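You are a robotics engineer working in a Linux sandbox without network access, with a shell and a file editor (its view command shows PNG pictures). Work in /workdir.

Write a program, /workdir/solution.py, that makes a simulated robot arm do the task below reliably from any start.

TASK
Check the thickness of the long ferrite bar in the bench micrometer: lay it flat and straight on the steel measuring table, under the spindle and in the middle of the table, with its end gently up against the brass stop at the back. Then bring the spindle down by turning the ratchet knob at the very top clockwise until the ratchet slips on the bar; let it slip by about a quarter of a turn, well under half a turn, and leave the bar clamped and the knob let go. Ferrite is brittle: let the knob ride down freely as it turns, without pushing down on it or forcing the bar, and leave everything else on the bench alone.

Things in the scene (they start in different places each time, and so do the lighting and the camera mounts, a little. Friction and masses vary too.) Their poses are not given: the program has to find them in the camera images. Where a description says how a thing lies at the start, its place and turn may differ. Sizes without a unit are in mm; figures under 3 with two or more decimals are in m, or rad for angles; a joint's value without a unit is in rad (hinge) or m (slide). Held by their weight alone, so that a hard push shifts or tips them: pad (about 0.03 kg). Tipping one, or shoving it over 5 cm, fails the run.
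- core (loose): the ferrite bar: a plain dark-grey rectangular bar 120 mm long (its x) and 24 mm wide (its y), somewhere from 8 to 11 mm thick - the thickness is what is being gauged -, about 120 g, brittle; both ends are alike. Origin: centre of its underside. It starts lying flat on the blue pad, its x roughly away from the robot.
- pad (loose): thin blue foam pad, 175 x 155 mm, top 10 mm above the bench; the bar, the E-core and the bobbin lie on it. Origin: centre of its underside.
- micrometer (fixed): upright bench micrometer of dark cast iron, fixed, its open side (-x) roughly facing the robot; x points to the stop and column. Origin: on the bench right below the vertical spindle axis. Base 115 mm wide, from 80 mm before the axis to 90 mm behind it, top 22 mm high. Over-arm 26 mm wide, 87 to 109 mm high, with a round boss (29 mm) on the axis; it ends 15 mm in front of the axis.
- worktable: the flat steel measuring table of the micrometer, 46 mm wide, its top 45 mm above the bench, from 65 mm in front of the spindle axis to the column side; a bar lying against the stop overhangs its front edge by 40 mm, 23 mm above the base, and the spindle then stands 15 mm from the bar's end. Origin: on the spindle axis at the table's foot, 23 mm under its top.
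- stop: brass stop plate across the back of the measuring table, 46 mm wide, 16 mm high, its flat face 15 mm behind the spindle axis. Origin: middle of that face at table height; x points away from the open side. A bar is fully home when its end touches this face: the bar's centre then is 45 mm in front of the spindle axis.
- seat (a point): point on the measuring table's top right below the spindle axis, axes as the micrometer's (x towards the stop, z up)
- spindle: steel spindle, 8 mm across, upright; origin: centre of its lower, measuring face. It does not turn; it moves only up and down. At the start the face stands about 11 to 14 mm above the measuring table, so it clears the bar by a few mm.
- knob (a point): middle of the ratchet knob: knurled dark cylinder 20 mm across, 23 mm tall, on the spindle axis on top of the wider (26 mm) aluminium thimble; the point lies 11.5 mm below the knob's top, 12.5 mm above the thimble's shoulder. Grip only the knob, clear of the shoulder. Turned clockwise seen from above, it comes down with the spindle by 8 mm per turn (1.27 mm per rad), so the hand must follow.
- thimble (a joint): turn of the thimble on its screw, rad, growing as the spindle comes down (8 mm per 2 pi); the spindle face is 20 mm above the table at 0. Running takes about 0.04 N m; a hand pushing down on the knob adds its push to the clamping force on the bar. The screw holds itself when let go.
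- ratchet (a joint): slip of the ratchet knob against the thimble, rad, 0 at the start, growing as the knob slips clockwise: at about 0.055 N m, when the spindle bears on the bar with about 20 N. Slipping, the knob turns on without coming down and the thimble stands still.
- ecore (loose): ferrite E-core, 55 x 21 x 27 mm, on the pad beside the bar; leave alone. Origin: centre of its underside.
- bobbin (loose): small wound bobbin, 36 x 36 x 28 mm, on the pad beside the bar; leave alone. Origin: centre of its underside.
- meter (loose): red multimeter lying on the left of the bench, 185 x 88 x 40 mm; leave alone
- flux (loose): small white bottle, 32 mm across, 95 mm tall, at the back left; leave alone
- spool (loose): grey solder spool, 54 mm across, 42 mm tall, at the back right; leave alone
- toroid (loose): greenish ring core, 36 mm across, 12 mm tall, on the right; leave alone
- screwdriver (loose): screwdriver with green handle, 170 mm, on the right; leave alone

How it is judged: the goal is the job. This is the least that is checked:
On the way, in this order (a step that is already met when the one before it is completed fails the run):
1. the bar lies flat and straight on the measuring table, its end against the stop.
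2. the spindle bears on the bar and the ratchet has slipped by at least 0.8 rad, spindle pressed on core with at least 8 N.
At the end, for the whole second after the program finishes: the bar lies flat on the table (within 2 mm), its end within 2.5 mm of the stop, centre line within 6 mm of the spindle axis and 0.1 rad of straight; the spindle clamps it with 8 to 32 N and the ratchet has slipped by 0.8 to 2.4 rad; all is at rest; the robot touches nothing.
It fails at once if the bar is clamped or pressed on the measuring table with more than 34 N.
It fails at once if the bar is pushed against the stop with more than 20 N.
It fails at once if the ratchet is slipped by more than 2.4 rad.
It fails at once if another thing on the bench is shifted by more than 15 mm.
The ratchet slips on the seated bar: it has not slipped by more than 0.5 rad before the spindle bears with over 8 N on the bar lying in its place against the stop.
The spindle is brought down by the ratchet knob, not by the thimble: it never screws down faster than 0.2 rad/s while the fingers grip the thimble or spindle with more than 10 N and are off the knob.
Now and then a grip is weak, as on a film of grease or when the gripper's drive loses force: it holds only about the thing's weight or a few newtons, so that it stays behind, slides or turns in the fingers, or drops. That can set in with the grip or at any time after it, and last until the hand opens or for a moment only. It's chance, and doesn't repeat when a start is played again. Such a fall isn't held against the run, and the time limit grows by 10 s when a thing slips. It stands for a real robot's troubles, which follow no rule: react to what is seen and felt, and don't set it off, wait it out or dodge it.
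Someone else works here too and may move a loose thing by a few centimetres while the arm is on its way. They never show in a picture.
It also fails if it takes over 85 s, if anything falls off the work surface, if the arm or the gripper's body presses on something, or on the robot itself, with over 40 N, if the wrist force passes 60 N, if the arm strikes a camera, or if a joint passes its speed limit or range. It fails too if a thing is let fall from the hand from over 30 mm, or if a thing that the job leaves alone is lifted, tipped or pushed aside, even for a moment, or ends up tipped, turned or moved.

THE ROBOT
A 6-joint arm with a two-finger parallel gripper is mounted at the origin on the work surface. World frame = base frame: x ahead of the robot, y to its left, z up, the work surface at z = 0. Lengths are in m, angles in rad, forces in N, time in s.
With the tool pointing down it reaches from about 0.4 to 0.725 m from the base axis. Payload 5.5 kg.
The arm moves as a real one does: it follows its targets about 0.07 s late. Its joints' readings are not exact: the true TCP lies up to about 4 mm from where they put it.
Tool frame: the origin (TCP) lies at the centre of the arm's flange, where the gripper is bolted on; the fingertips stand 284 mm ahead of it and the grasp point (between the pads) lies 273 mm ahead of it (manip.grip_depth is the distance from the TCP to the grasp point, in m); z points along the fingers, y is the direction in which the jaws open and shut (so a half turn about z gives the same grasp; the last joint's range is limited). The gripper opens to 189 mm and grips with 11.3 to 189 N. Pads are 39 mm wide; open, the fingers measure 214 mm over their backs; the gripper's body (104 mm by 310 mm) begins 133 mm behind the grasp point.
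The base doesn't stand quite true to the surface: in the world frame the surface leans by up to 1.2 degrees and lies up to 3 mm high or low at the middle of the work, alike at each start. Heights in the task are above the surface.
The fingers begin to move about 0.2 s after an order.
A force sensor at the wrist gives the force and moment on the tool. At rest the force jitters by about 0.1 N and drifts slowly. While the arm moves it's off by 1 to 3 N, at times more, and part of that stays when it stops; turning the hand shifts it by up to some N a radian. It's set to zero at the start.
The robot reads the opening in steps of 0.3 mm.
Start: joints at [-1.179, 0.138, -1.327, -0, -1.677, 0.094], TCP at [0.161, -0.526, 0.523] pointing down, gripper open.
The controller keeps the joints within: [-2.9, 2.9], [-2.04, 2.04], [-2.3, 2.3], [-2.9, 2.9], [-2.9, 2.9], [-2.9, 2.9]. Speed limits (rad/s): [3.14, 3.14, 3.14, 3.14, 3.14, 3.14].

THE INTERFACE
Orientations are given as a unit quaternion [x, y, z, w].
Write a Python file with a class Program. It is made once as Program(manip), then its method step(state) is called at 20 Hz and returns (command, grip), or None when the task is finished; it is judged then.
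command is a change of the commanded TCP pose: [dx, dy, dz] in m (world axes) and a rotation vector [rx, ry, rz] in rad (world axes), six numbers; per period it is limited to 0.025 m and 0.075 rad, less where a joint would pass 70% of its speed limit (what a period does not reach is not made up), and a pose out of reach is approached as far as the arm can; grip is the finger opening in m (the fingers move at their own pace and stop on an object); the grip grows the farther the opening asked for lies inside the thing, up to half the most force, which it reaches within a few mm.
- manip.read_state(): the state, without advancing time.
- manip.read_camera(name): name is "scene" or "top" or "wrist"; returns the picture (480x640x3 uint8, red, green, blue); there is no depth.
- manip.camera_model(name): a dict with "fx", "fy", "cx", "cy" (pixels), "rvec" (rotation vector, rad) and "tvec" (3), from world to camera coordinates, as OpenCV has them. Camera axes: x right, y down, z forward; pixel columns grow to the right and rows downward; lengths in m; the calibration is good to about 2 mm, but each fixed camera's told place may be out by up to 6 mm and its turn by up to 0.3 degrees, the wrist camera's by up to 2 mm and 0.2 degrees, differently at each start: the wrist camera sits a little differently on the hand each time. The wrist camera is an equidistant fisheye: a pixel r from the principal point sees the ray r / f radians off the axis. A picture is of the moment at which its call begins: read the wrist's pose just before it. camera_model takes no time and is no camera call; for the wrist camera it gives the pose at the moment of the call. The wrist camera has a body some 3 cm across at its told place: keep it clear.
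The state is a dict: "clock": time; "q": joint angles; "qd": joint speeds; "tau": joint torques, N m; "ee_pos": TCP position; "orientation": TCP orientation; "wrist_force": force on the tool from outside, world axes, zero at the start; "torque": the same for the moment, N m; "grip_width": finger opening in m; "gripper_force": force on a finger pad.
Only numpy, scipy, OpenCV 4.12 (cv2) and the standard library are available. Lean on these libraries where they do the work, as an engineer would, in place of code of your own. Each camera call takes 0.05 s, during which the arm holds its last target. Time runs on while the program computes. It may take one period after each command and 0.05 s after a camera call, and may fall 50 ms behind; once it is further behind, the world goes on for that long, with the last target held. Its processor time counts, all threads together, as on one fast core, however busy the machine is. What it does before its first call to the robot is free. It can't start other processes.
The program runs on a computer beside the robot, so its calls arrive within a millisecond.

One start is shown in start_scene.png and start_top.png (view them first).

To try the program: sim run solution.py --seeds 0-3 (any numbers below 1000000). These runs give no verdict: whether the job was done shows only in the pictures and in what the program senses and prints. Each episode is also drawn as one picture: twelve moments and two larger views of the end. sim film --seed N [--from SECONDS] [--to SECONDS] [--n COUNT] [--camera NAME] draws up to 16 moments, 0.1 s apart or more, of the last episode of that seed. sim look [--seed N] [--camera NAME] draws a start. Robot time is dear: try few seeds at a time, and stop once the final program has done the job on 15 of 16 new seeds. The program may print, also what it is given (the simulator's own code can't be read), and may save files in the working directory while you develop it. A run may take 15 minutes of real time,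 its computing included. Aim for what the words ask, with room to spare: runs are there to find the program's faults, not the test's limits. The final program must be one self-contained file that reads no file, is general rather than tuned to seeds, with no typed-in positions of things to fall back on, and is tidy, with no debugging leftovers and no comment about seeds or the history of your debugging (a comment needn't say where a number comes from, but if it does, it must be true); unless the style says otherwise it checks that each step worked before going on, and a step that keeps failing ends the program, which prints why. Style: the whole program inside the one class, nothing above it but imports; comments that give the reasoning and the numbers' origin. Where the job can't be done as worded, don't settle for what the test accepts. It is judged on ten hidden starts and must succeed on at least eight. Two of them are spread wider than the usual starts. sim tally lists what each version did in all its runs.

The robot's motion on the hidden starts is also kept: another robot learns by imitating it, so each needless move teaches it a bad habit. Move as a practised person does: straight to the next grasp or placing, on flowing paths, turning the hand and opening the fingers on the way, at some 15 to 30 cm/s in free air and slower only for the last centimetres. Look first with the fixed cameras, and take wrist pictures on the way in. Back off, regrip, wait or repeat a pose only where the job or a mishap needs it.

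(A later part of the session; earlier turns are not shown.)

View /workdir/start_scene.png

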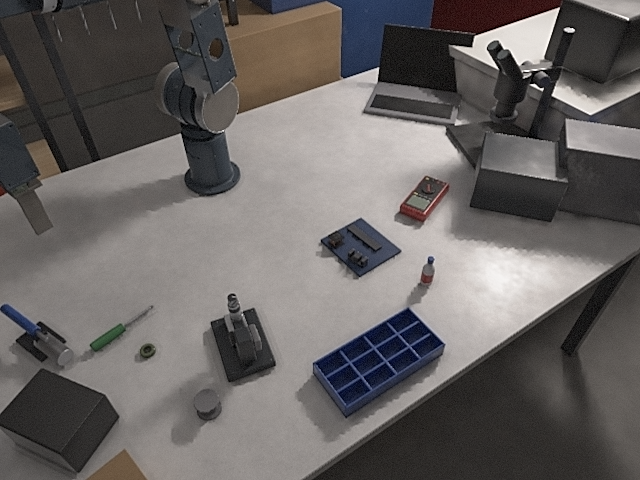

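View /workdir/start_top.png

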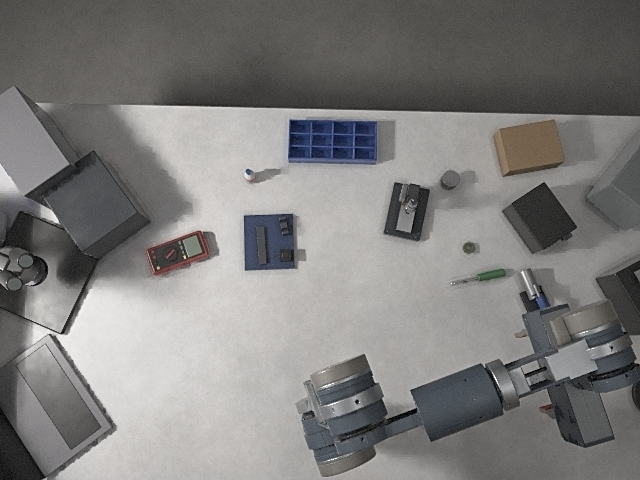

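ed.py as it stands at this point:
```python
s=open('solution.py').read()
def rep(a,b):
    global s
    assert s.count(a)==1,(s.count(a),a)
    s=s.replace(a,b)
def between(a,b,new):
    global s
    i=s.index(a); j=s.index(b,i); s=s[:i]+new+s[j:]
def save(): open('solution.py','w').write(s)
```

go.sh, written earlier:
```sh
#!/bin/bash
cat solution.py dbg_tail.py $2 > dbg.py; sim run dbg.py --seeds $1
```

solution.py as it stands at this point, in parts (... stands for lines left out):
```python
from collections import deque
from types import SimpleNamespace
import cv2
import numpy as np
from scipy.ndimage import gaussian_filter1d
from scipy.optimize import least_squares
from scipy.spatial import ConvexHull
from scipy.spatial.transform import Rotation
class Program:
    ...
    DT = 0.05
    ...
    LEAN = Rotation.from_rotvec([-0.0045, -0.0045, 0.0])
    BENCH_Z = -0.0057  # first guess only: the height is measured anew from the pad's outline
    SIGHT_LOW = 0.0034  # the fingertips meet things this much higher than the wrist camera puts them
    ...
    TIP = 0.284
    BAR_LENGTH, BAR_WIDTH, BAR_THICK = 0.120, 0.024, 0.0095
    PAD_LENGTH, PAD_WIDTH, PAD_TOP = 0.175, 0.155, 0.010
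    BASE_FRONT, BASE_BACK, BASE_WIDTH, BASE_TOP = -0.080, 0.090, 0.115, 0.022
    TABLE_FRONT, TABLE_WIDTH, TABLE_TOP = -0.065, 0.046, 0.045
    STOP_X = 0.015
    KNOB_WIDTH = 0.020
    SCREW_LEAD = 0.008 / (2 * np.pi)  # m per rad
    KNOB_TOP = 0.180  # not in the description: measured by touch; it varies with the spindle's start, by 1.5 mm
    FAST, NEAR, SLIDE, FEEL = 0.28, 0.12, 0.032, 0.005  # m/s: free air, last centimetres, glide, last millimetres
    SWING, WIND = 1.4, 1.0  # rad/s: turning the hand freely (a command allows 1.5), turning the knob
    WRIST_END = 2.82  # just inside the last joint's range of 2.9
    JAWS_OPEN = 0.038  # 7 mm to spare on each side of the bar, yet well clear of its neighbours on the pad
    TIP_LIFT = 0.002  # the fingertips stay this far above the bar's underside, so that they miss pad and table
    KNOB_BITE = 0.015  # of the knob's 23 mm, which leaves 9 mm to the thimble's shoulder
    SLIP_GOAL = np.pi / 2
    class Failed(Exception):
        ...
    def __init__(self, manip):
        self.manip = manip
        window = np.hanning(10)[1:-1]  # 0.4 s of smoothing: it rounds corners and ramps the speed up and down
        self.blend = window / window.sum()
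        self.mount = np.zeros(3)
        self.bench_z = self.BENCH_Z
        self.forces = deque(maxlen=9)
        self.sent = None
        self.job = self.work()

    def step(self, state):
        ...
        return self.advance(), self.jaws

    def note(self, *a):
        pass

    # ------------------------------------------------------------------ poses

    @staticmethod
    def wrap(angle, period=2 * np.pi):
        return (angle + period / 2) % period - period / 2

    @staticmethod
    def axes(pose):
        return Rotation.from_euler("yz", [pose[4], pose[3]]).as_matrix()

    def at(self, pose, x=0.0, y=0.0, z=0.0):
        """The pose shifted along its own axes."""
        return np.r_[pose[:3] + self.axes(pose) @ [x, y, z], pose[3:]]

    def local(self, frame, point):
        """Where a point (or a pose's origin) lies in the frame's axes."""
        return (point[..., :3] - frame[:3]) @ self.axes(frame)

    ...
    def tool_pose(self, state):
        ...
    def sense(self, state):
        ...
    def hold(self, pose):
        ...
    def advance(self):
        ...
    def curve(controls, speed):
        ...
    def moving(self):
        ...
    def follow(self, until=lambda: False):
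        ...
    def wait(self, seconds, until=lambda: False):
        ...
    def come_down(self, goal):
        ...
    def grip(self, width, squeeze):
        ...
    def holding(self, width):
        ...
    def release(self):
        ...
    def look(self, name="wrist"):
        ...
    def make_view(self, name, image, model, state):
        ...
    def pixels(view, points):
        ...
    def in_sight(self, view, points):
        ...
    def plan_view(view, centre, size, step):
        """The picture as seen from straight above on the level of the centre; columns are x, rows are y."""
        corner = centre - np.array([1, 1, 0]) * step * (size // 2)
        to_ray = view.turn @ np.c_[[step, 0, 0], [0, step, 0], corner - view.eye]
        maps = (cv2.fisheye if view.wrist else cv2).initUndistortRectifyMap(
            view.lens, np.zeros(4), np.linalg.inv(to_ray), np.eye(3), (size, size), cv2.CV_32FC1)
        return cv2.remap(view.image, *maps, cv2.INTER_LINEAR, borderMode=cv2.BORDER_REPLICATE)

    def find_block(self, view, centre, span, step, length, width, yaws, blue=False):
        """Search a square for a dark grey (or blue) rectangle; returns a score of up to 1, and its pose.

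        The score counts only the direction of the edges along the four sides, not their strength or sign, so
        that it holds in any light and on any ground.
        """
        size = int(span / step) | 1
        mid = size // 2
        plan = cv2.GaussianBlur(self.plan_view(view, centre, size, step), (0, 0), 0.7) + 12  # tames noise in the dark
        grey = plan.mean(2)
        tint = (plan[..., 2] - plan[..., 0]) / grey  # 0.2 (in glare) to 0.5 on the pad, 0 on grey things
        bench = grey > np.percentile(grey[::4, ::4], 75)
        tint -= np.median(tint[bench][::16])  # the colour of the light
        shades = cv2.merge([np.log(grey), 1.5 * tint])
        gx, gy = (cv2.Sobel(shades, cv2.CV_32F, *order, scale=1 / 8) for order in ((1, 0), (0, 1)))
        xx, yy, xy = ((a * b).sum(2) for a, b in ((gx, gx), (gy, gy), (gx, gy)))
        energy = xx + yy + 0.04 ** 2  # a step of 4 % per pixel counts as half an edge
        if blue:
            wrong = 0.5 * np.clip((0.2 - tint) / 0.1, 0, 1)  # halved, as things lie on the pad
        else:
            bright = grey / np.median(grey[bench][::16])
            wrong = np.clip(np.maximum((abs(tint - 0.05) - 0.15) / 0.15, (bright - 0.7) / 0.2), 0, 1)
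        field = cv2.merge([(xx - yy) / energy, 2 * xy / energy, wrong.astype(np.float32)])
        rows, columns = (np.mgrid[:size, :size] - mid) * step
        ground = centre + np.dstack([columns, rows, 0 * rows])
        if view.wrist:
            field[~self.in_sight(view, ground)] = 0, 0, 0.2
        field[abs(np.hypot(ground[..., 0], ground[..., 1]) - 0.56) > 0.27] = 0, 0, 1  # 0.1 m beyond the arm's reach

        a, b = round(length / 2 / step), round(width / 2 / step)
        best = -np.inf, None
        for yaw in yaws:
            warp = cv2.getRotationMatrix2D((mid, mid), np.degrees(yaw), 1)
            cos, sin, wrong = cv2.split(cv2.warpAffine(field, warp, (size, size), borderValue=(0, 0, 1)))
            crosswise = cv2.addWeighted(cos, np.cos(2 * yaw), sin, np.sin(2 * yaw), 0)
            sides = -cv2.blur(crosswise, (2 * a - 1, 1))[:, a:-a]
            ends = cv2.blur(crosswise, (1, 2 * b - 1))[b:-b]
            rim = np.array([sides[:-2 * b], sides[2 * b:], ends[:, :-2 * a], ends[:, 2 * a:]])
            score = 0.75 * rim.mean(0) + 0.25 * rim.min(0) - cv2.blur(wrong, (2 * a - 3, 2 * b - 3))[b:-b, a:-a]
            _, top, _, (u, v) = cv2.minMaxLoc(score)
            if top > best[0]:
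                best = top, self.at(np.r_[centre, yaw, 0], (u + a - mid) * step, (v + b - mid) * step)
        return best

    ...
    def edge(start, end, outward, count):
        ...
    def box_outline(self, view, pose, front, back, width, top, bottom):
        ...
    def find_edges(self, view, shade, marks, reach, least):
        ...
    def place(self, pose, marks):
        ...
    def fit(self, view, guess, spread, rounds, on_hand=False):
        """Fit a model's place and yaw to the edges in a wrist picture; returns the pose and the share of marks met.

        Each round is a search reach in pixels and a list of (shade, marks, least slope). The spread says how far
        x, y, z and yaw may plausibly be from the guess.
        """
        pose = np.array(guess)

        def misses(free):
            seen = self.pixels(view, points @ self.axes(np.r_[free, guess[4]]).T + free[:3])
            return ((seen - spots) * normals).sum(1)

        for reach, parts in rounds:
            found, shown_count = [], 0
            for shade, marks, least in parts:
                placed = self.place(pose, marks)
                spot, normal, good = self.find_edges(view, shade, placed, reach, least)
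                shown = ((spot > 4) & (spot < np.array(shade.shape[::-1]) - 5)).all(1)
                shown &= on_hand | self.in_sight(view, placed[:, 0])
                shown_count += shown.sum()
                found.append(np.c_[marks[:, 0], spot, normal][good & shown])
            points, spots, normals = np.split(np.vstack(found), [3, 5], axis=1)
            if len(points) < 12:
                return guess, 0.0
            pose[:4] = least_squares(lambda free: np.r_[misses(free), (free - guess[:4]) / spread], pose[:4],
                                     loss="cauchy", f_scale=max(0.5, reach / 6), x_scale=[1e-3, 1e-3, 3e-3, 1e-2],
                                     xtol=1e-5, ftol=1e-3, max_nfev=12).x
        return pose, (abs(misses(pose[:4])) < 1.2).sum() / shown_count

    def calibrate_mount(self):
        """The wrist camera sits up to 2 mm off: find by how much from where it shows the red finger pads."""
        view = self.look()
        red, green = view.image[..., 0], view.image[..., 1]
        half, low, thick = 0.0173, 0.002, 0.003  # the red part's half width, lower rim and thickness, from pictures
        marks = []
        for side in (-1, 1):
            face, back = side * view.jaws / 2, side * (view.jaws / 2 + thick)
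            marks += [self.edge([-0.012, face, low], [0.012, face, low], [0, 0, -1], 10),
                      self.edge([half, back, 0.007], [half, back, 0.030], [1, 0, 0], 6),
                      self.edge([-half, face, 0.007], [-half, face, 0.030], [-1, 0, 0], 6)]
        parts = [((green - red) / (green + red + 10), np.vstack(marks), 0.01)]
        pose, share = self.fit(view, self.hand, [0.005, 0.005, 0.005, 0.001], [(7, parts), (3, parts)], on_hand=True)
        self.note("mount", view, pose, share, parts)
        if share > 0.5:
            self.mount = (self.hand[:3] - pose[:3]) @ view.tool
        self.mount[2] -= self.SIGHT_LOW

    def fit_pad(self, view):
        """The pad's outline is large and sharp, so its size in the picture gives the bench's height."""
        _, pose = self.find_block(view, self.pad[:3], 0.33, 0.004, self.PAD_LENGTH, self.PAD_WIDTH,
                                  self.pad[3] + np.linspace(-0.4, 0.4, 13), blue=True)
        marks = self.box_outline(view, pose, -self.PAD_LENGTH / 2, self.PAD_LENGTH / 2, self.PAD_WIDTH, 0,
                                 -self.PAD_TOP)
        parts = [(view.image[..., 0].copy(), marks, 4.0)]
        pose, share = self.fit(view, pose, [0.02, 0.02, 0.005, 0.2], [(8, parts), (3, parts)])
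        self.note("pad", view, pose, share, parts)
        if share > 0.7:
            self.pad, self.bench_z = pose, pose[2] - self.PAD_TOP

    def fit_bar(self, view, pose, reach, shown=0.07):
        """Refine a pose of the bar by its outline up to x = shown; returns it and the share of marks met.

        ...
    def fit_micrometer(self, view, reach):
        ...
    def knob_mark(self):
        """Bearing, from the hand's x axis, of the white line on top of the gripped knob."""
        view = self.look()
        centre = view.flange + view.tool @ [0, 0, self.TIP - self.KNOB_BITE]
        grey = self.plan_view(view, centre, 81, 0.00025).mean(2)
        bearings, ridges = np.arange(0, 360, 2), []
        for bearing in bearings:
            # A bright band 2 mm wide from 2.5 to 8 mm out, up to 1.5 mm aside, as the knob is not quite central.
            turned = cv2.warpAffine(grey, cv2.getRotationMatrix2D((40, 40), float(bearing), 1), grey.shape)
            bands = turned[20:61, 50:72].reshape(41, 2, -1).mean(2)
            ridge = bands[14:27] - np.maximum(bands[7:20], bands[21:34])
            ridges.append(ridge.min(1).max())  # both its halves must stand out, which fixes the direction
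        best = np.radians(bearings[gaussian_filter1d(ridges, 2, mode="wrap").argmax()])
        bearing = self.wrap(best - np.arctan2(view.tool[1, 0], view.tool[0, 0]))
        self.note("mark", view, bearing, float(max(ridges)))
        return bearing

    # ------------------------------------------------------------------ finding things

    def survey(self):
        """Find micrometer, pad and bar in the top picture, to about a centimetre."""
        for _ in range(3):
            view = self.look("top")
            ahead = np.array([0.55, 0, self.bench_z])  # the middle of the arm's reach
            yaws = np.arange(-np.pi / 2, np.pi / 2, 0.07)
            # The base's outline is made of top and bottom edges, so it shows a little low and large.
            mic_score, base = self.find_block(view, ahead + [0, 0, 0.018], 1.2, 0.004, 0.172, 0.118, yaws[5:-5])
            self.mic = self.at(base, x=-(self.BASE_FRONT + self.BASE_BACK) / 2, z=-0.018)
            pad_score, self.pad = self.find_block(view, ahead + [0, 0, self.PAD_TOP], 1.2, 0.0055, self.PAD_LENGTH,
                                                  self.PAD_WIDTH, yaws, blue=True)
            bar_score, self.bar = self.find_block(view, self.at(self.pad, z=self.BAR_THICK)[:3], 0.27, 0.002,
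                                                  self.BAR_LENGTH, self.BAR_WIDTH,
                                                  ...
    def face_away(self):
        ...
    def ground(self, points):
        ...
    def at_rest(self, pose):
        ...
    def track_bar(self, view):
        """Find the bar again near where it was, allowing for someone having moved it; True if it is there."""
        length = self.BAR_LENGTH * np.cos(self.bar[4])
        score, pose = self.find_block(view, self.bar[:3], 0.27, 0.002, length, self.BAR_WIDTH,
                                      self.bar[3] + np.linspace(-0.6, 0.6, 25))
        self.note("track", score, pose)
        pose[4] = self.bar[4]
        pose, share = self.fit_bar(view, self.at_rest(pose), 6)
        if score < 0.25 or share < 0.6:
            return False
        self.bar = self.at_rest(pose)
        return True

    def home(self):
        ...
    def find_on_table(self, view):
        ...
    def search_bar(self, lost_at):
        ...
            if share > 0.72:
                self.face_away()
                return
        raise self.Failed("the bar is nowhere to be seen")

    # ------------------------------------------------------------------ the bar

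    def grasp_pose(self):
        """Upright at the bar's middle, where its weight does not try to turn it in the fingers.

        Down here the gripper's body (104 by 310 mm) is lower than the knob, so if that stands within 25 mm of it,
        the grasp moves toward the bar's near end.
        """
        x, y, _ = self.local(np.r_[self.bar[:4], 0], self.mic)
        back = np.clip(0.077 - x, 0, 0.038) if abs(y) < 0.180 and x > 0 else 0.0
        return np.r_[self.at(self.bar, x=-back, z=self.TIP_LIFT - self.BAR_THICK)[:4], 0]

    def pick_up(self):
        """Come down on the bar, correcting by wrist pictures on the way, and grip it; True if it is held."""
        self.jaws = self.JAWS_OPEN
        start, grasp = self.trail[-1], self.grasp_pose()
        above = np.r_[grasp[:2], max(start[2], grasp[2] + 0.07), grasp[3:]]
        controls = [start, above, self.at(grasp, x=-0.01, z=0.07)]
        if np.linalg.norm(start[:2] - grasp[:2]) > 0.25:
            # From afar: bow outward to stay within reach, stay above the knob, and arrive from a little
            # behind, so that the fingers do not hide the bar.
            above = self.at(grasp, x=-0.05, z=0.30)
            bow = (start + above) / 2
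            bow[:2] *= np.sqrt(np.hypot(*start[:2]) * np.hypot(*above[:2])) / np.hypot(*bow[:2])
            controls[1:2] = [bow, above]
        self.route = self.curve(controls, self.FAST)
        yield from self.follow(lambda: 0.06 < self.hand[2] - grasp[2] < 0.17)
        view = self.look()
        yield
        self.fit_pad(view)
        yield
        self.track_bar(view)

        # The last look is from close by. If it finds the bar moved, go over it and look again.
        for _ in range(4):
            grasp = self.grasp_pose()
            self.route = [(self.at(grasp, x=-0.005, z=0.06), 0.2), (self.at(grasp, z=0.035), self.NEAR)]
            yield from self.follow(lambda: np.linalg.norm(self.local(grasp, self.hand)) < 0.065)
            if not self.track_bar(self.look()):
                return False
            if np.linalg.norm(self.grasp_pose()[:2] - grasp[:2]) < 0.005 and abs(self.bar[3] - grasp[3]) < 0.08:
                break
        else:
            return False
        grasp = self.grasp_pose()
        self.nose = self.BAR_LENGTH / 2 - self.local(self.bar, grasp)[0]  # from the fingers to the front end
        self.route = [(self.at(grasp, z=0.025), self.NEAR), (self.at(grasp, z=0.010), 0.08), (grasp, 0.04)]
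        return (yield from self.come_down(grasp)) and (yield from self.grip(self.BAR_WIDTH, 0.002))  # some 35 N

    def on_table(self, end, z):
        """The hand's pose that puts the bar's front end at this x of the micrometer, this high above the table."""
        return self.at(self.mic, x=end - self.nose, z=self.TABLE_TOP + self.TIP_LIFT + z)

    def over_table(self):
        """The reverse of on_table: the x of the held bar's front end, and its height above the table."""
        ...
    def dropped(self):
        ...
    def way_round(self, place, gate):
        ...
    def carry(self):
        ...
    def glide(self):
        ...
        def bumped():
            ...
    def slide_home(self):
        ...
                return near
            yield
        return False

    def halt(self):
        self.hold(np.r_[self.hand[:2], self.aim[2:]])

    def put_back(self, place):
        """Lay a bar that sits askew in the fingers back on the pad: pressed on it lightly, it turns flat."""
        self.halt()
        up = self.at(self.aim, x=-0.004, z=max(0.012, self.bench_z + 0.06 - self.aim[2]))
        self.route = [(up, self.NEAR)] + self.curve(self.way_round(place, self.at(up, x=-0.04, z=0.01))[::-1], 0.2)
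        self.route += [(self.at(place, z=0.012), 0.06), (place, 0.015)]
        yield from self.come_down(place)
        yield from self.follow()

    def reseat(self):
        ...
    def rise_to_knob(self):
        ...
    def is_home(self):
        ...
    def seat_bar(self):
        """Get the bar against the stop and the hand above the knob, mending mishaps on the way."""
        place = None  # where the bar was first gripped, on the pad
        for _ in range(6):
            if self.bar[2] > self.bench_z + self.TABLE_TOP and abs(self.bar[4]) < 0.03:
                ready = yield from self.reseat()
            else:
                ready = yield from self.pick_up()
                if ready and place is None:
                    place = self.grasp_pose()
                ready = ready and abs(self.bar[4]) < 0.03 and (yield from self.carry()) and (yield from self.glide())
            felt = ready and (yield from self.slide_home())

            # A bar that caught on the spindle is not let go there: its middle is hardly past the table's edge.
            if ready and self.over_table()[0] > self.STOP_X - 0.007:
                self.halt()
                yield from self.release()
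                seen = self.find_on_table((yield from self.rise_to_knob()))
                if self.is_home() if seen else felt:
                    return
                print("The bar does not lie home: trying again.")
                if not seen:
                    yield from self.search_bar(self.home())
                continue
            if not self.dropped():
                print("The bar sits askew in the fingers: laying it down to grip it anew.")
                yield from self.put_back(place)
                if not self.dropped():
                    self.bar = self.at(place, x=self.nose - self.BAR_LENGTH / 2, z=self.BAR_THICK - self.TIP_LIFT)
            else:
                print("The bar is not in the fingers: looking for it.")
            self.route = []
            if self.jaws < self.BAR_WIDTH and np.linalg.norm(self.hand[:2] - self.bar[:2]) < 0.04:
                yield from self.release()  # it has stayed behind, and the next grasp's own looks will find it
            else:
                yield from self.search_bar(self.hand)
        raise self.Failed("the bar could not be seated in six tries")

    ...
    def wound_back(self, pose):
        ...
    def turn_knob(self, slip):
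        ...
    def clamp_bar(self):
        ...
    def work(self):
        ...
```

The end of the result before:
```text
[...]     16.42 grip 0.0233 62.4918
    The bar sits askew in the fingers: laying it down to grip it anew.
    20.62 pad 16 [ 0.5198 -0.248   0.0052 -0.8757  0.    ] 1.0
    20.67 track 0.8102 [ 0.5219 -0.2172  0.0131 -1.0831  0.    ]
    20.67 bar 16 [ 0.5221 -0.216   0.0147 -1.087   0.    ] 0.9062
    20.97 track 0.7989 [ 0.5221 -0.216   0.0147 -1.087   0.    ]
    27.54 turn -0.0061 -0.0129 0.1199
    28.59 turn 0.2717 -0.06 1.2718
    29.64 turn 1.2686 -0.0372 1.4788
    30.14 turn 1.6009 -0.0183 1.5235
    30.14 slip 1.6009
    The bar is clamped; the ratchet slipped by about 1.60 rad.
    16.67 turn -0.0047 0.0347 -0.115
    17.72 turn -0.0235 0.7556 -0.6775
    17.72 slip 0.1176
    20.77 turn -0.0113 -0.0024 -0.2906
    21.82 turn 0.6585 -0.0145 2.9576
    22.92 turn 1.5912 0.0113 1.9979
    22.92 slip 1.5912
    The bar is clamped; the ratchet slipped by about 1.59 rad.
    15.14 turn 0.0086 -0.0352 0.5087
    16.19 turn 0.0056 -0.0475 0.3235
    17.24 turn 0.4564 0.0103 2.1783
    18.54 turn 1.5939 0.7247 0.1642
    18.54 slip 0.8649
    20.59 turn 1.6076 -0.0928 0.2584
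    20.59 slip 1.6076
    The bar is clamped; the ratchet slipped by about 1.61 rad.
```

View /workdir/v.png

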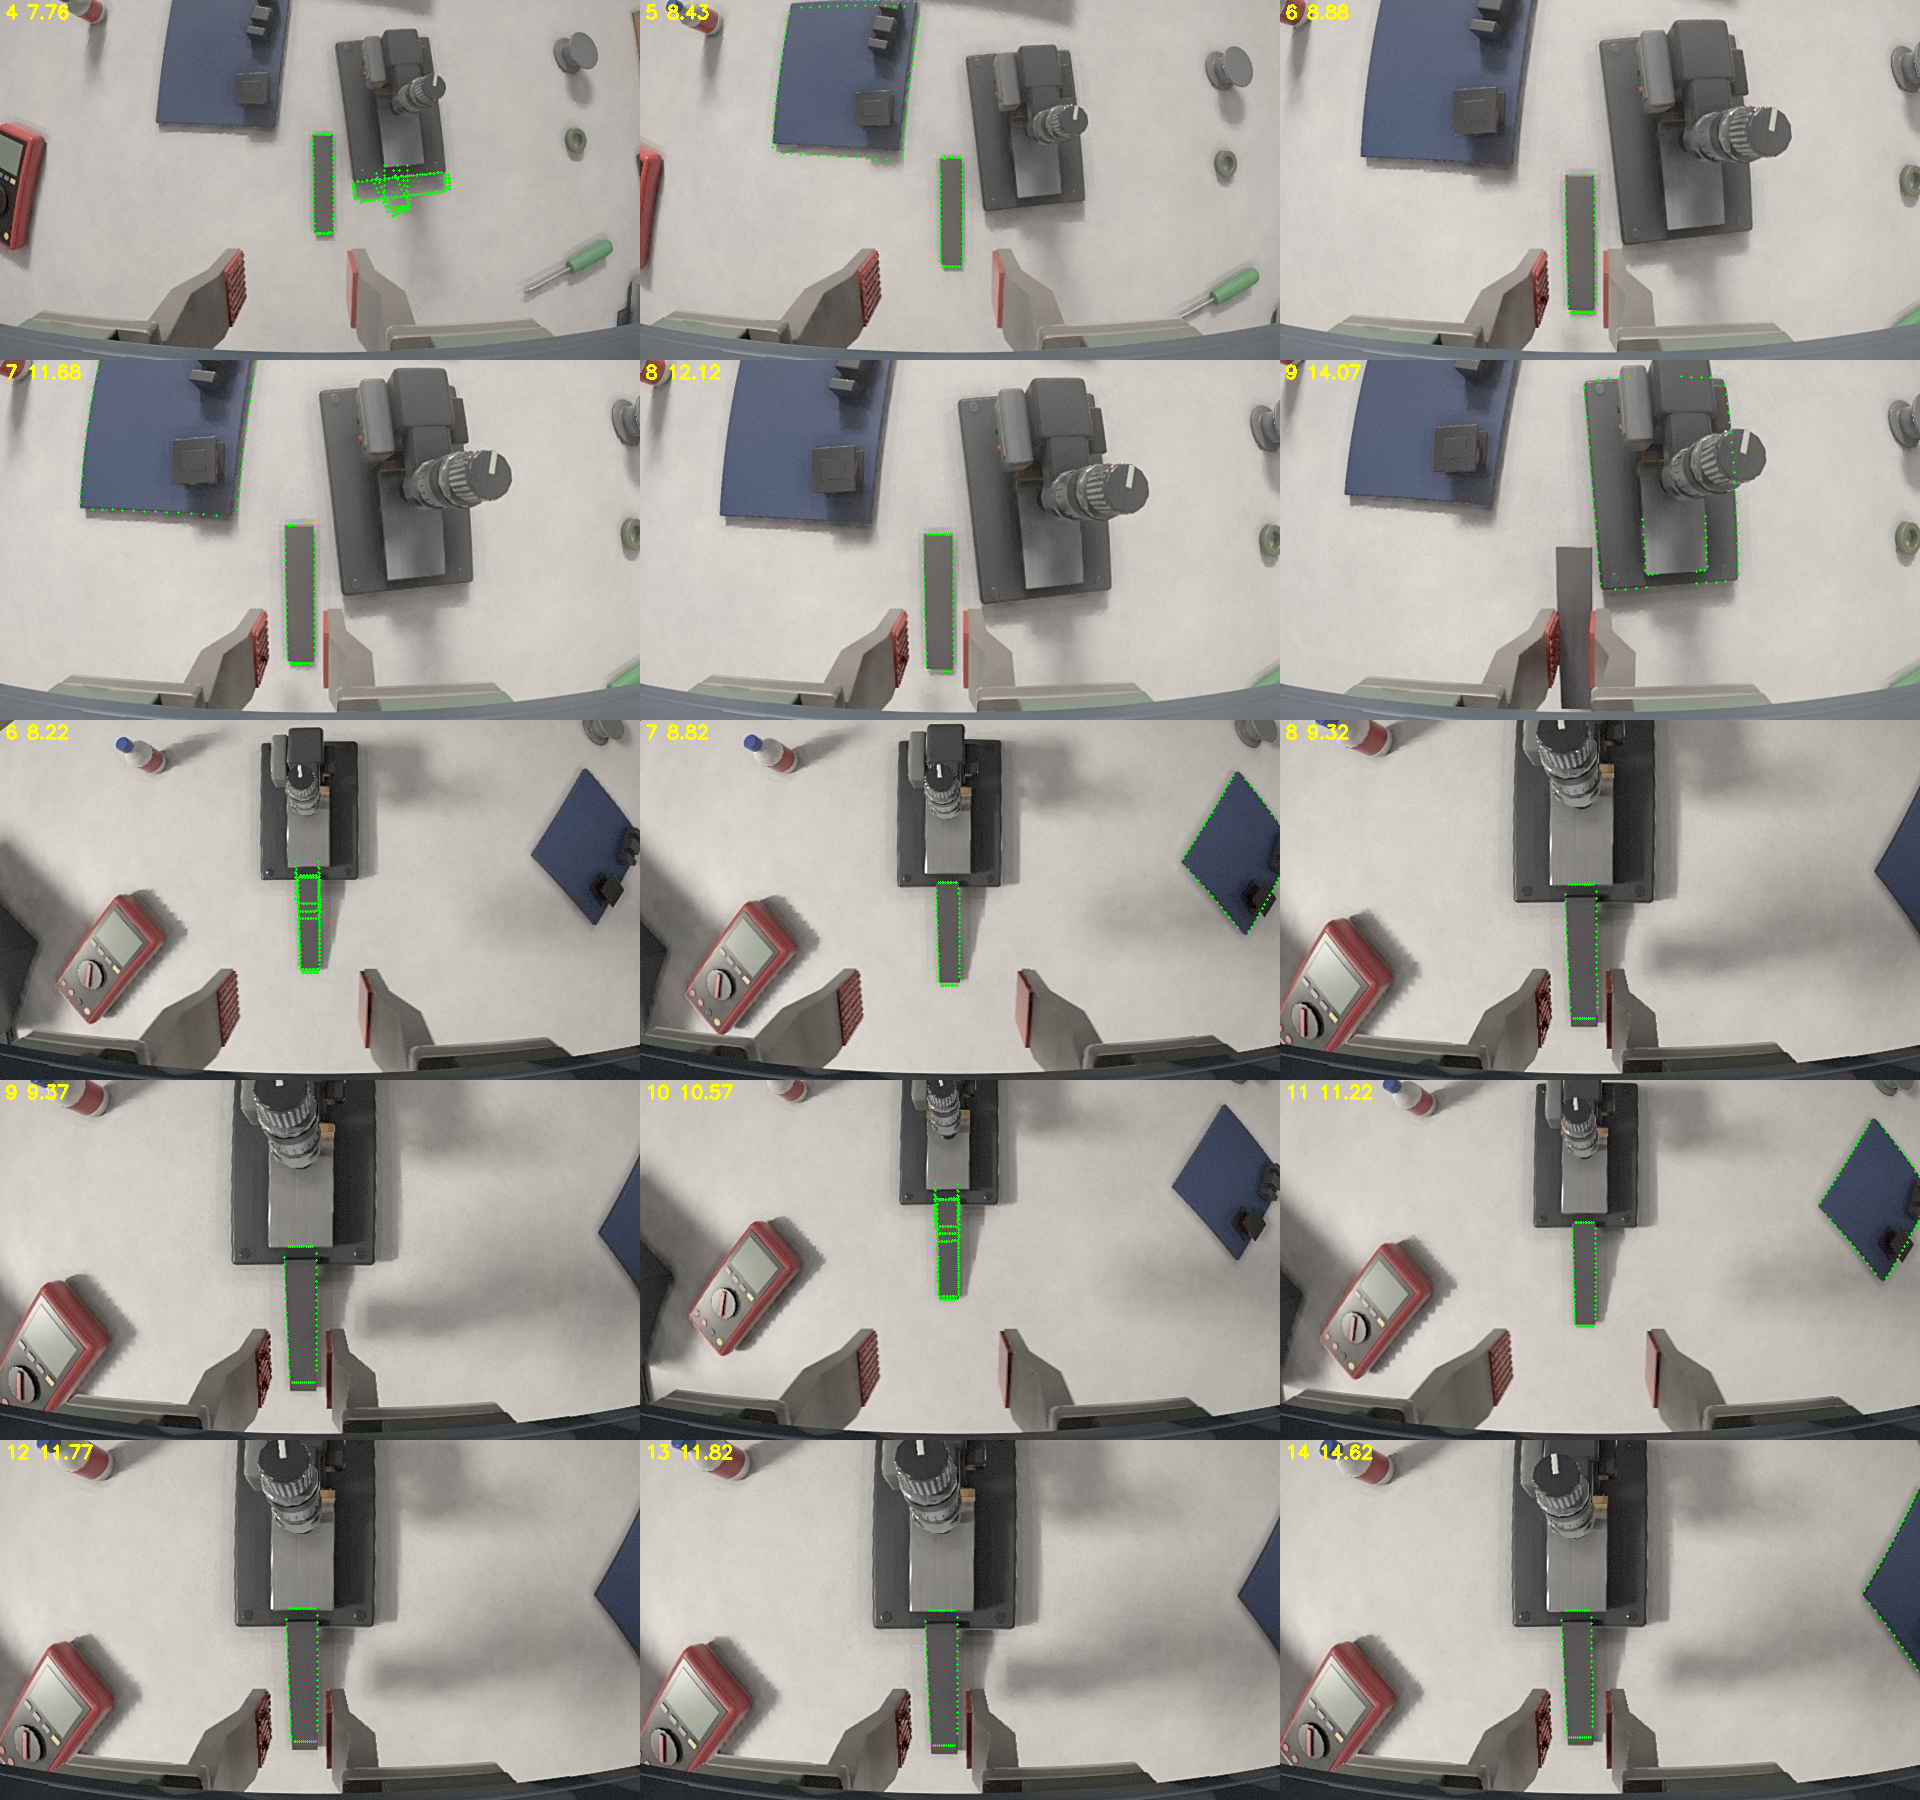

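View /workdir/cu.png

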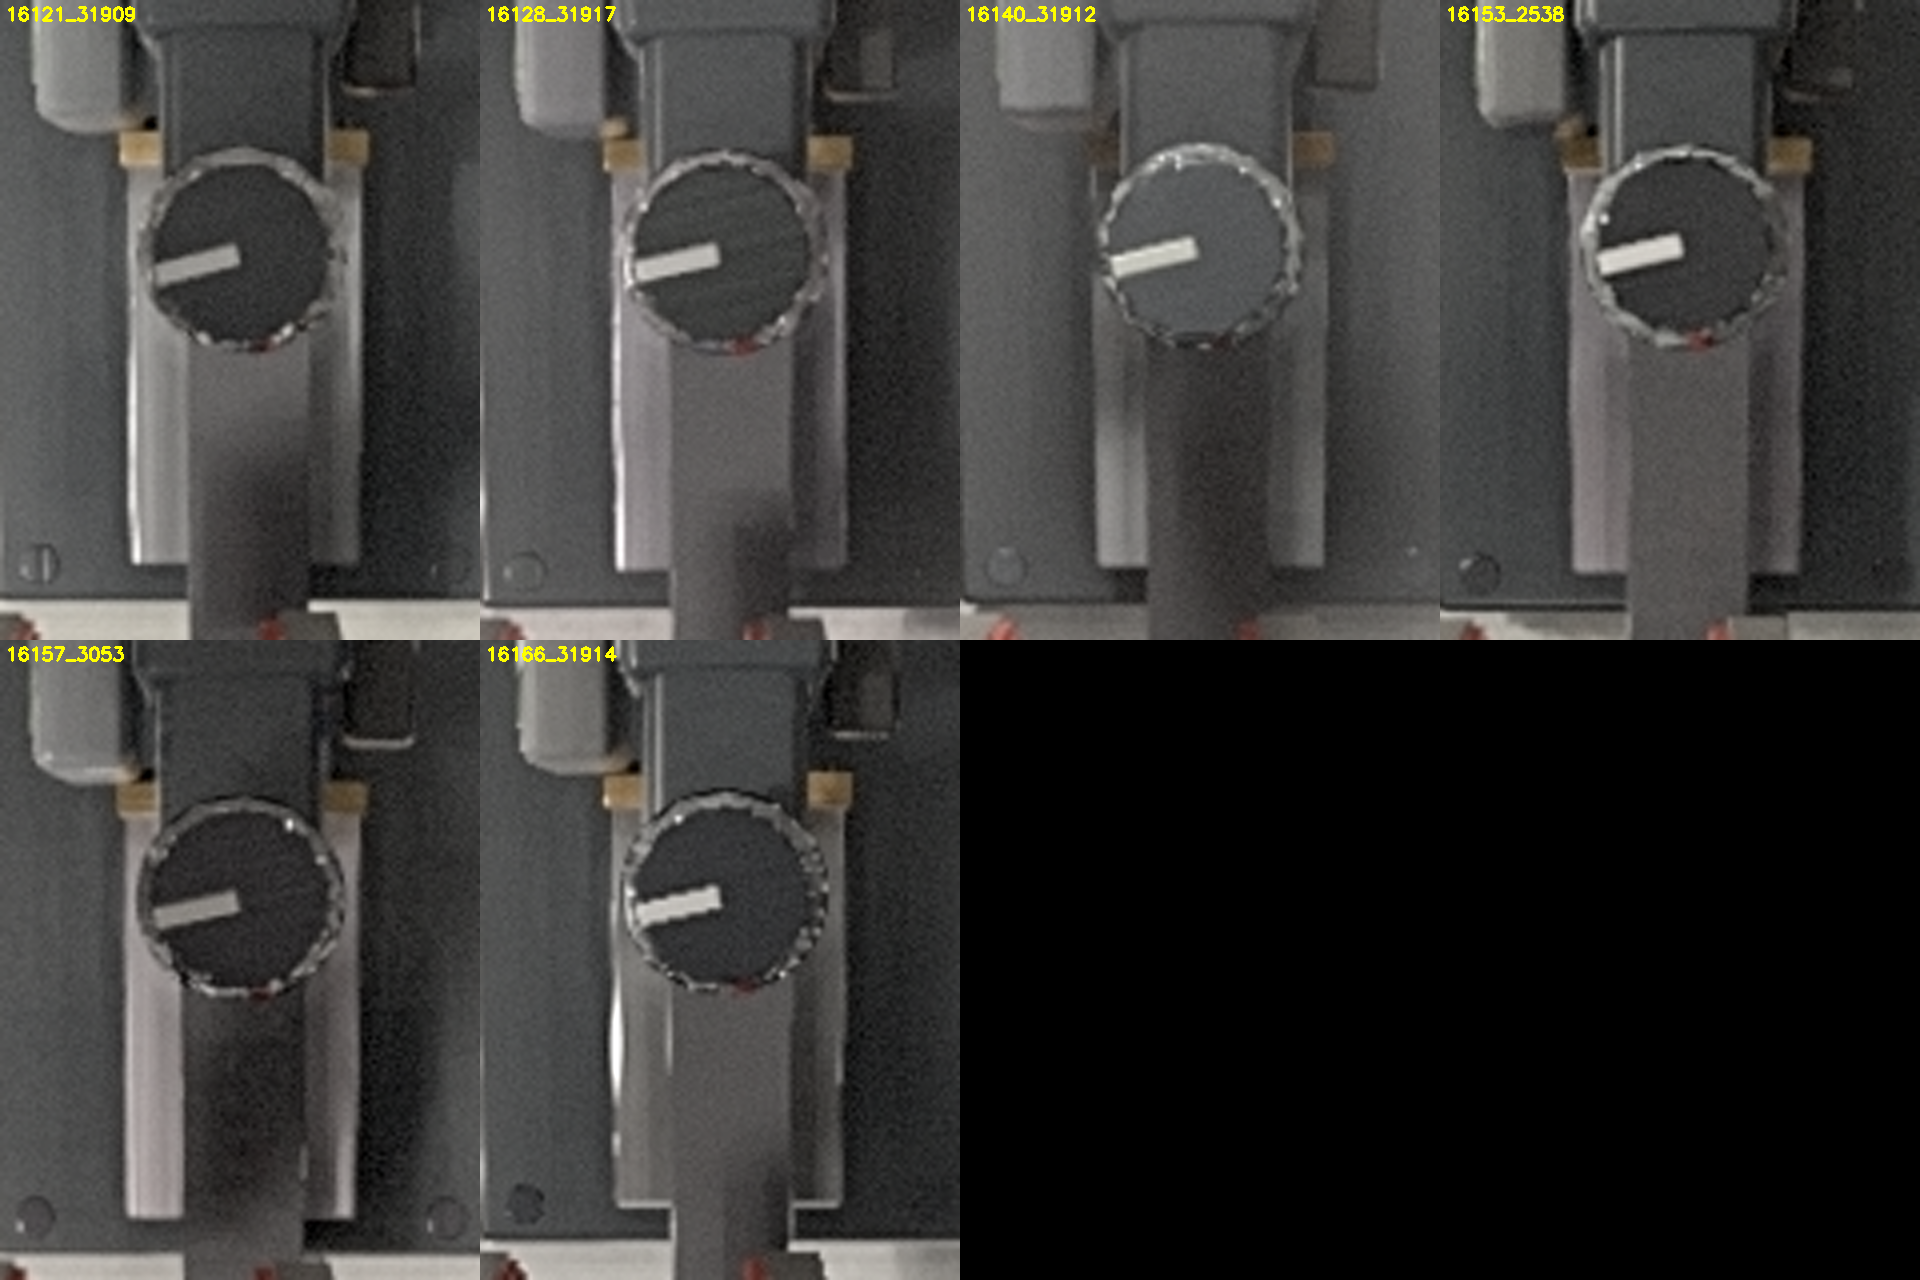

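```bash
cd /workdir; python3 - <<'E'
from ed import *
import ed
between("        for reach, parts in rounds:\n","        for reach, parts in rounds:\n",'''        def residuals(free):
            # Cauchy's loss on the marks only: a stray edge must lose its pull, the guess must not.
            miss, scale = misses(free), max(0.5, reach / 6)
            return np.r_[np.sign(miss) * scale * np.sqrt(np.log1p((miss / scale) ** 2)), (free - guess[:4]) / spread]

''')
between("            pose[:4] = least_squares","        return pose, (abs(misses",'''            pose[:4] = least_squares(residuals, pose[:4], x_scale=[1e-3, 1e-3, 3e-3, 1e-2], xtol=1e-5, ftol=1e-3,
                                     max_nfev=15).x
''')
rep('''        """The pad's outline is large and sharp, so its size in the picture gives the bench's height."""
''','''        """Measure the pad from above and note what lies on it. Its outline's size gives the bench's height."""
''')
rep('''        if share > 0.7:
            self.pad, self.bench_z = pose, pose[2] - self.PAD_TOP
''','''        if share < 0.7 or abs(pose[2] - self.PAD_TOP - self.BENCH_Z) > 0.005:  # the arm errs by 4 mm at the most
            return
        self.pad, self.bench_z = pose, pose[2] - self.PAD_TOP
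        plan = cv2.blur(self.plan_view(view, pose[:3], 121, 0.002), (2, 2)) + 12
        tint = (plan[..., 2] - plan[..., 0]) / plan.mean(2)
        ground = self.plan_points(pose[:3], 121, 0.002)
        on_pad = (abs(self.local(pose, ground)[..., :2]) < [0.085, 0.075]).all(2) & self.in_sight(view, ground)
        self.clutter = ground[on_pad & (tint < 0.4 * np.median(tint[on_pad]))]  # not blue, even in shadow
''')
rep('''    def find_block(''','''    @staticmethod
    def plan_points(centre, size, step):
        """The point that each pixel of such a plan view shows."""
        rows, columns = (np.mgrid[:size, :size] - size // 2) * step
        return centre + np.dstack([columns, rows, 0 * rows])

    def find_block(''')
rep('''        rows, columns = (np.mgrid[:size, :size] - mid) * step
        ground = centre + np.dstack([columns, rows, 0 * rows])
''','''        ground = self.plan_points(centre, size, step)
''')
rep("cv2.blur(self.plan_view(view, pose[:3], 121, 0.002), (2, 2)) + 12","cv2.GaussianBlur(self.plan_view(view, pose[:3], 121, 0.002), (0, 0), 0.7) + 12")
rep("        self.bench_z = self.BENCH_Z\n","        self.bench_z = self.BENCH_Z\n        self.clutter = np.zeros((0, 3))  # points of the things on the pad\n")
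between("        length = self.BAR_LENGTH * np.cos(self.bar[4])","    def home(",'''        fits = [self.fit_bar(view, self.at_rest(self.bar), 5)]
        if fits[0][1] < 0.9 and abs(self.bar[4]) < 0.03:  # the search is for a bar that lies flat
            score, pose = self.find_block(view, self.bar[:3], 0.27, 0.002, self.BAR_LENGTH, self.BAR_WIDTH,
                                          self.bar[3] + np.linspace(-0.6, 0.6, 25))
            self.note("track", score, pose)
            if score > 0.3:
                fits.append(self.fit_bar(view, self.at_rest(pose), 6))
        pose, share = max(fits, key=lambda fit: fit[1])
        if share > 0.6:
            self.bar = self.at_rest(pose)
        return share > 0.6

''')
between("    def grasp_pose","        start, grasp = self.trail[-1], self.grasp_pose()",'''    def plan_grasp(self):
        """Choose where to grip the bar and how far to open for it; returns the hand's pose, which is upright.

        Best is the middle, where the bar's weight does not try to turn it in the fingers. The grasp moves toward
        the near end, or the fingers open less, if they would come down on a neighbour, or if the gripper's body
        (104 by 310 mm, and down here lower than the knob) would come within 15 mm of the knob.
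        """
        level = np.r_[self.bar[:4], 0]
        knob, things = self.local(level, self.mic), self.local(level, self.clutter)

        def hindrance(choice):
            jaws, back = choice
            fingers = (abs(things[:, 0] + back) < 0.023) & (abs(things[:, 1]) < jaws / 2 + 0.015)
            body = abs(knob[0] + back) < 0.077 and abs(knob[1]) < 0.180
            return max(fingers.sum() - 2, 0) + 1000 * body  # a stray point or two is noise

        choices = [(jaws, back) for jaws in (self.JAWS_OPEN, 0.031) for back in np.linspace(0, 0.04, 9)]
        self.jaws, back = min(choices, key=hindrance)
        deeper = min(0.03 * abs(self.bar[4]), 0.004)  # there is room under a leaning bar, and its height is less sure
        return np.r_[self.at(self.bar, x=-back, z=self.TIP_LIFT - self.BAR_THICK - deeper)[:4], 0]

    def pick_up(self):
        """Come down on the bar, correcting by wrist pictures on the way, and grip it; True if it is held."""
''')
between("        start, grasp = self.trail[-1], self.grasp_pose()","        above = np.r_",'''        start, grasp = self.trail[-1], self.plan_grasp()
''')
between("        view = self.look()\n        yield\n        self.fit_pad(view)","    def on_table",'''        view = self.look()
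        yield
        if self.spot is None:
            self.fit_pad(view)
            yield
        self.track_bar(view)
        own = abs(self.local(self.bar, self.clutter)[:, :2]) < [self.BAR_LENGTH / 2 + 0.006, self.BAR_WIDTH / 2 + 0.005]
        self.clutter = self.clutter[~own.all(1)]

        # The last look is from close by. If it finds the bar moved, go over it and look again.
        grasp = self.plan_grasp()
        for _ in range(4):
            self.route = [(self.at(grasp, x=-0.005, z=0.06), 0.2), (self.at(grasp, z=0.035), self.NEAR)]
            yield from self.follow(lambda: np.linalg.norm(self.local(grasp, self.hand)) < 0.065)
            if not self.track_bar(self.look()):
                return False
            aimed, grasp = grasp, self.plan_grasp()
            if np.linalg.norm(grasp[:2] - aimed[:2]) < 0.006 and abs(grasp[3] - aimed[3]) < 0.08:
                break
        else:
            return False
        self.nose = self.BAR_LENGTH / 2 - self.local(self.bar, grasp)[0]  # from the fingers to the front end
        self.note("grasp", self.nose, self.jaws, len(self.clutter))
        self.route = [(self.at(grasp, z=0.025), self.NEAR), (self.at(grasp, z=0.010), 0.08), (grasp, 0.04)]
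        if not (yield from self.come_down(grasp)):
            return False
        if self.spot is None:
            self.spot = grasp, self.bar
        return (yield from self.grip(self.BAR_WIDTH, 0.002))  # up to some 60 N

''')
rep("        self.sent = None\n","        self.spot = None  # the hand's and the bar's pose at the first grasp: a place known to be free\n        self.sent = None\n")
rep('''    def put_back(self, place):
        """Lay a bar that sits askew in the fingers back on the pad: pressed on it lightly, it turns flat."""
''','''    def put_back(self):
        """Lay a bar that sits askew in the fingers back on the pad: pressed on it lightly, it turns flat."""
        place, self.bar = self.spot
''')
rep('''        place = None  # where the bar was first gripped, on the pad
''','')
rep('''                ready = yield from self.pick_up()
                if ready and place is None:
                    place = self.grasp_pose()
                ready = ready and abs(self.bar[4]) < 0.03 and (yield from self.carry()) and (yield from self.glide())
''','''                ready = ((yield from self.pick_up()) and abs(self.bar[4]) < 0.03
                         and (yield from self.carry()) and (yield from self.glide()))
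''')
rep('''                yield from self.put_back(place)
                if not self.dropped():
                    self.bar = self.at(place, x=self.nose - self.BAR_LENGTH / 2, z=self.BAR_THICK - self.TIP_LIFT)
''','''                yield from self.put_back()
''')
save()
E
cat > tail_short.py <<'E'


_Q = Program
class Program(_Q):
    def work(s):
        s.calibrate_mount(); yield from s.survey()
        b,p,m=s.bar.copy(),s.pad.copy(),s.mic.copy()
        ok=yield from s.pick_up()
        s.note('RESULT',ok,s.local(p,b)[:2]*1e3,s.local(s.pad,s.bar)[:2]*1e3,(s.pad-p)[:4]*1e3,(s.bar-b)[:4]*1e3,s.bench_z)
E
mv d/r* old/; ./go.sh 200-215 tail_short.py > out.txt 2>&1; grep -E "^seed .*: |RESULT|grasp|Error|Stopped" out.txt | grep -v drawn | cut -c1-170 | paste - - - | tr -s ' '
```

```text
seed 200: ran (5.75 s, 0.1 s of it while the program computed)	 3.15 grasp 0.06 0.038 526	 4.45 RESULT True [-5.7039 31.4876] [-9.7381 28.3611] [ 5.2664 7.3219 -1.7836 -17.7146] [ 1.0004 5.585 -1.7836 9.9058] -0.0075
seed 201: ran (5.51 s, 0.11 s of it while the program computed)	 2.91 grasp 0.06 0.038 651	 4.21 RESULT True [-13.698 23.5024] [-15.5757 24.1575] [-1.6006 -6.3148 0.4338 -5.0321] [ -3.2063 -5.2939 0.4338 -17.0542] -0.0053
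seed 202: ran (5.4 s, 0.1 s of it while the program computed)	 2.80 grasp 0.06 0.038 757	 4.10 RESULT True [-8.7841 35.6488] [-7.9781 34.0246] [-9.4115 0.5548 0.267 18.6221] [ -8.4673 -0.9626 0.267 -17.0184] -0.0054
seed 203: ran (5.89 s, 0.09 s of it while the program computed)	 3.29 grasp 0.06 0.038 405	 4.59 RESULT True [-4.7048 38.182 ] [-4.6884 36.7399] [ -2.6864 -12.9384 -0.9111 21.5587] [ -3.3995 -14.5193 -0.9111 6.9204] -0.0066
seed 204: ran (5.48 s, 0.08 s of it while the program computed)	 2.88 grasp 0.06 0.038 545	 4.18 RESULT True [-3.2597 15.7916] [-5.408 12.3494] [-7.2471 8.5973 -0.6005 23.4503] [-10.0306 5.2882 -0.6005 -11.8502] -0.0063
seed 205: ran (5.43 s, 0.08 s of it while the program computed)	 2.83 grasp 0.06 0.038 439	 4.13 RESULT True [10.6517 46.3308] [10.119 41.312] [-6.7318 -1.8556 -1.5341 30.3893] [ -8.3377 -6.6526 -1.5341 -23.4999] -0.0072
seed 206: ran (5.71 s, 0.11 s of it while the program computed)	 3.11 grasp 0.06 0.038 590	 4.41 RESULT True [ 8.6139 42.2114] [ 8.1918 38.9772] [-1.5847 0.9574 -0.7012 12.0129] [-0.5503 -2.1369 -0.7012 -8.3986] -0.0064
seed 207: ran (5.23 s, 0.12 s of it while the program computed)	 2.67 grasp 0.06 0.038 717	 3.92 RESULT True [-19.9897 29.6718] [-16.5309 32.4341] [-0.221 -1.1908 -0.6937 26.7836] [ 2.8505 0.4315 -0.6937 18.9036] -0.0064
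seed 208: ran (5.5 s, 0.1 s of it while the program computed)	 2.90 grasp 0.06 0.038 747	 4.20 RESULT True [-12.9604 43.0352] [-15.2659 42.732 ] [ -0.3584 1.1871 0.2246 -40.2391] [-0.9801 1.0477 0.2246 19.4267] -0.0055
seed 209: ran (6.4 s, 0.1 s of it while the program computed)	 3.80 grasp 0.06 0.038 626	 5.10 RESULT True [-3.0558 41.1177] [-4.9278 40.4603] [-3.5195 9.2739 -0.1662 26.0083] [-6.5076 8.7729 -0.1662 19.0044] -0.0059
seed 210: ran (6.47 s, 0.12 s of it while the program computed)	 3.87 grasp 0.06 0.038 717	 5.17 RESULT True [ 0.4113 20.0955] [-1.6268 16.8335] [-2.7702 15.6153 -2.8339 13.9425] [-3.8967 11.7818 -2.8339 11.7709] -0.0085
seed 211: ran (5.29 s, 0.09 s of it while the program computed)	 2.69 grasp 0.06 0.038 755	 3.99 RESULT True [ 4.9557 45.9069] [ 3.5223 43.4341] [ 7.3239 4.0385 -1.9804 10.5438] [ 4.9055 2.1219 -1.9804 -16.1926] -0.0077
seed 212: ran (6.75 s, 0.1 s of it while the program computed)	 4.15 grasp 0.06 0.038 723	 5.45 RESULT True [16.9737 40.2479] [17.454 41.9765] [ -6.0686 -1.8663 3.2911 -10.5454] [ -6.0513 -0.0696 3.2911 -23.2691] -0.0024
seed 213: ran (6.52 s, 0.12 s of it while the program computed)	 3.97 grasp 0.06 0.038 791	 5.22 RESULT True [-13.1236 42.282 ] [-12.3217 42.6999] [ 4.2241 -10.3868 -0.6258 18.0336] [ 4.302 -10.2116 -0.6258 -37.8987] -0.0063
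seed 214: ran (6.07 s, 0.07 s of it while the program computed)	 3.48 grasp 0.06 0.038 586	 4.78 RESULT True [ 2.7795 40.6973] [-2.3619 39.9144] [ 4.287 0.7096 -0.4593 -7.8767] [-0.4788 1.7928 -0.4593 32.6664] -0.0062
seed 215: ran (5.17 s, 0.12 s of it while the program computed)	 2.57 grasp 0.06 0.038 629	 3.87 RESULT True [-4.0856 32.7308] [-4.8339 33.2694] [ -2.4102 -0.7877 -0.3927 -29.0124] [ -2.0392 -0.1943 -0.3927 -19.307 ] -0.0061
```

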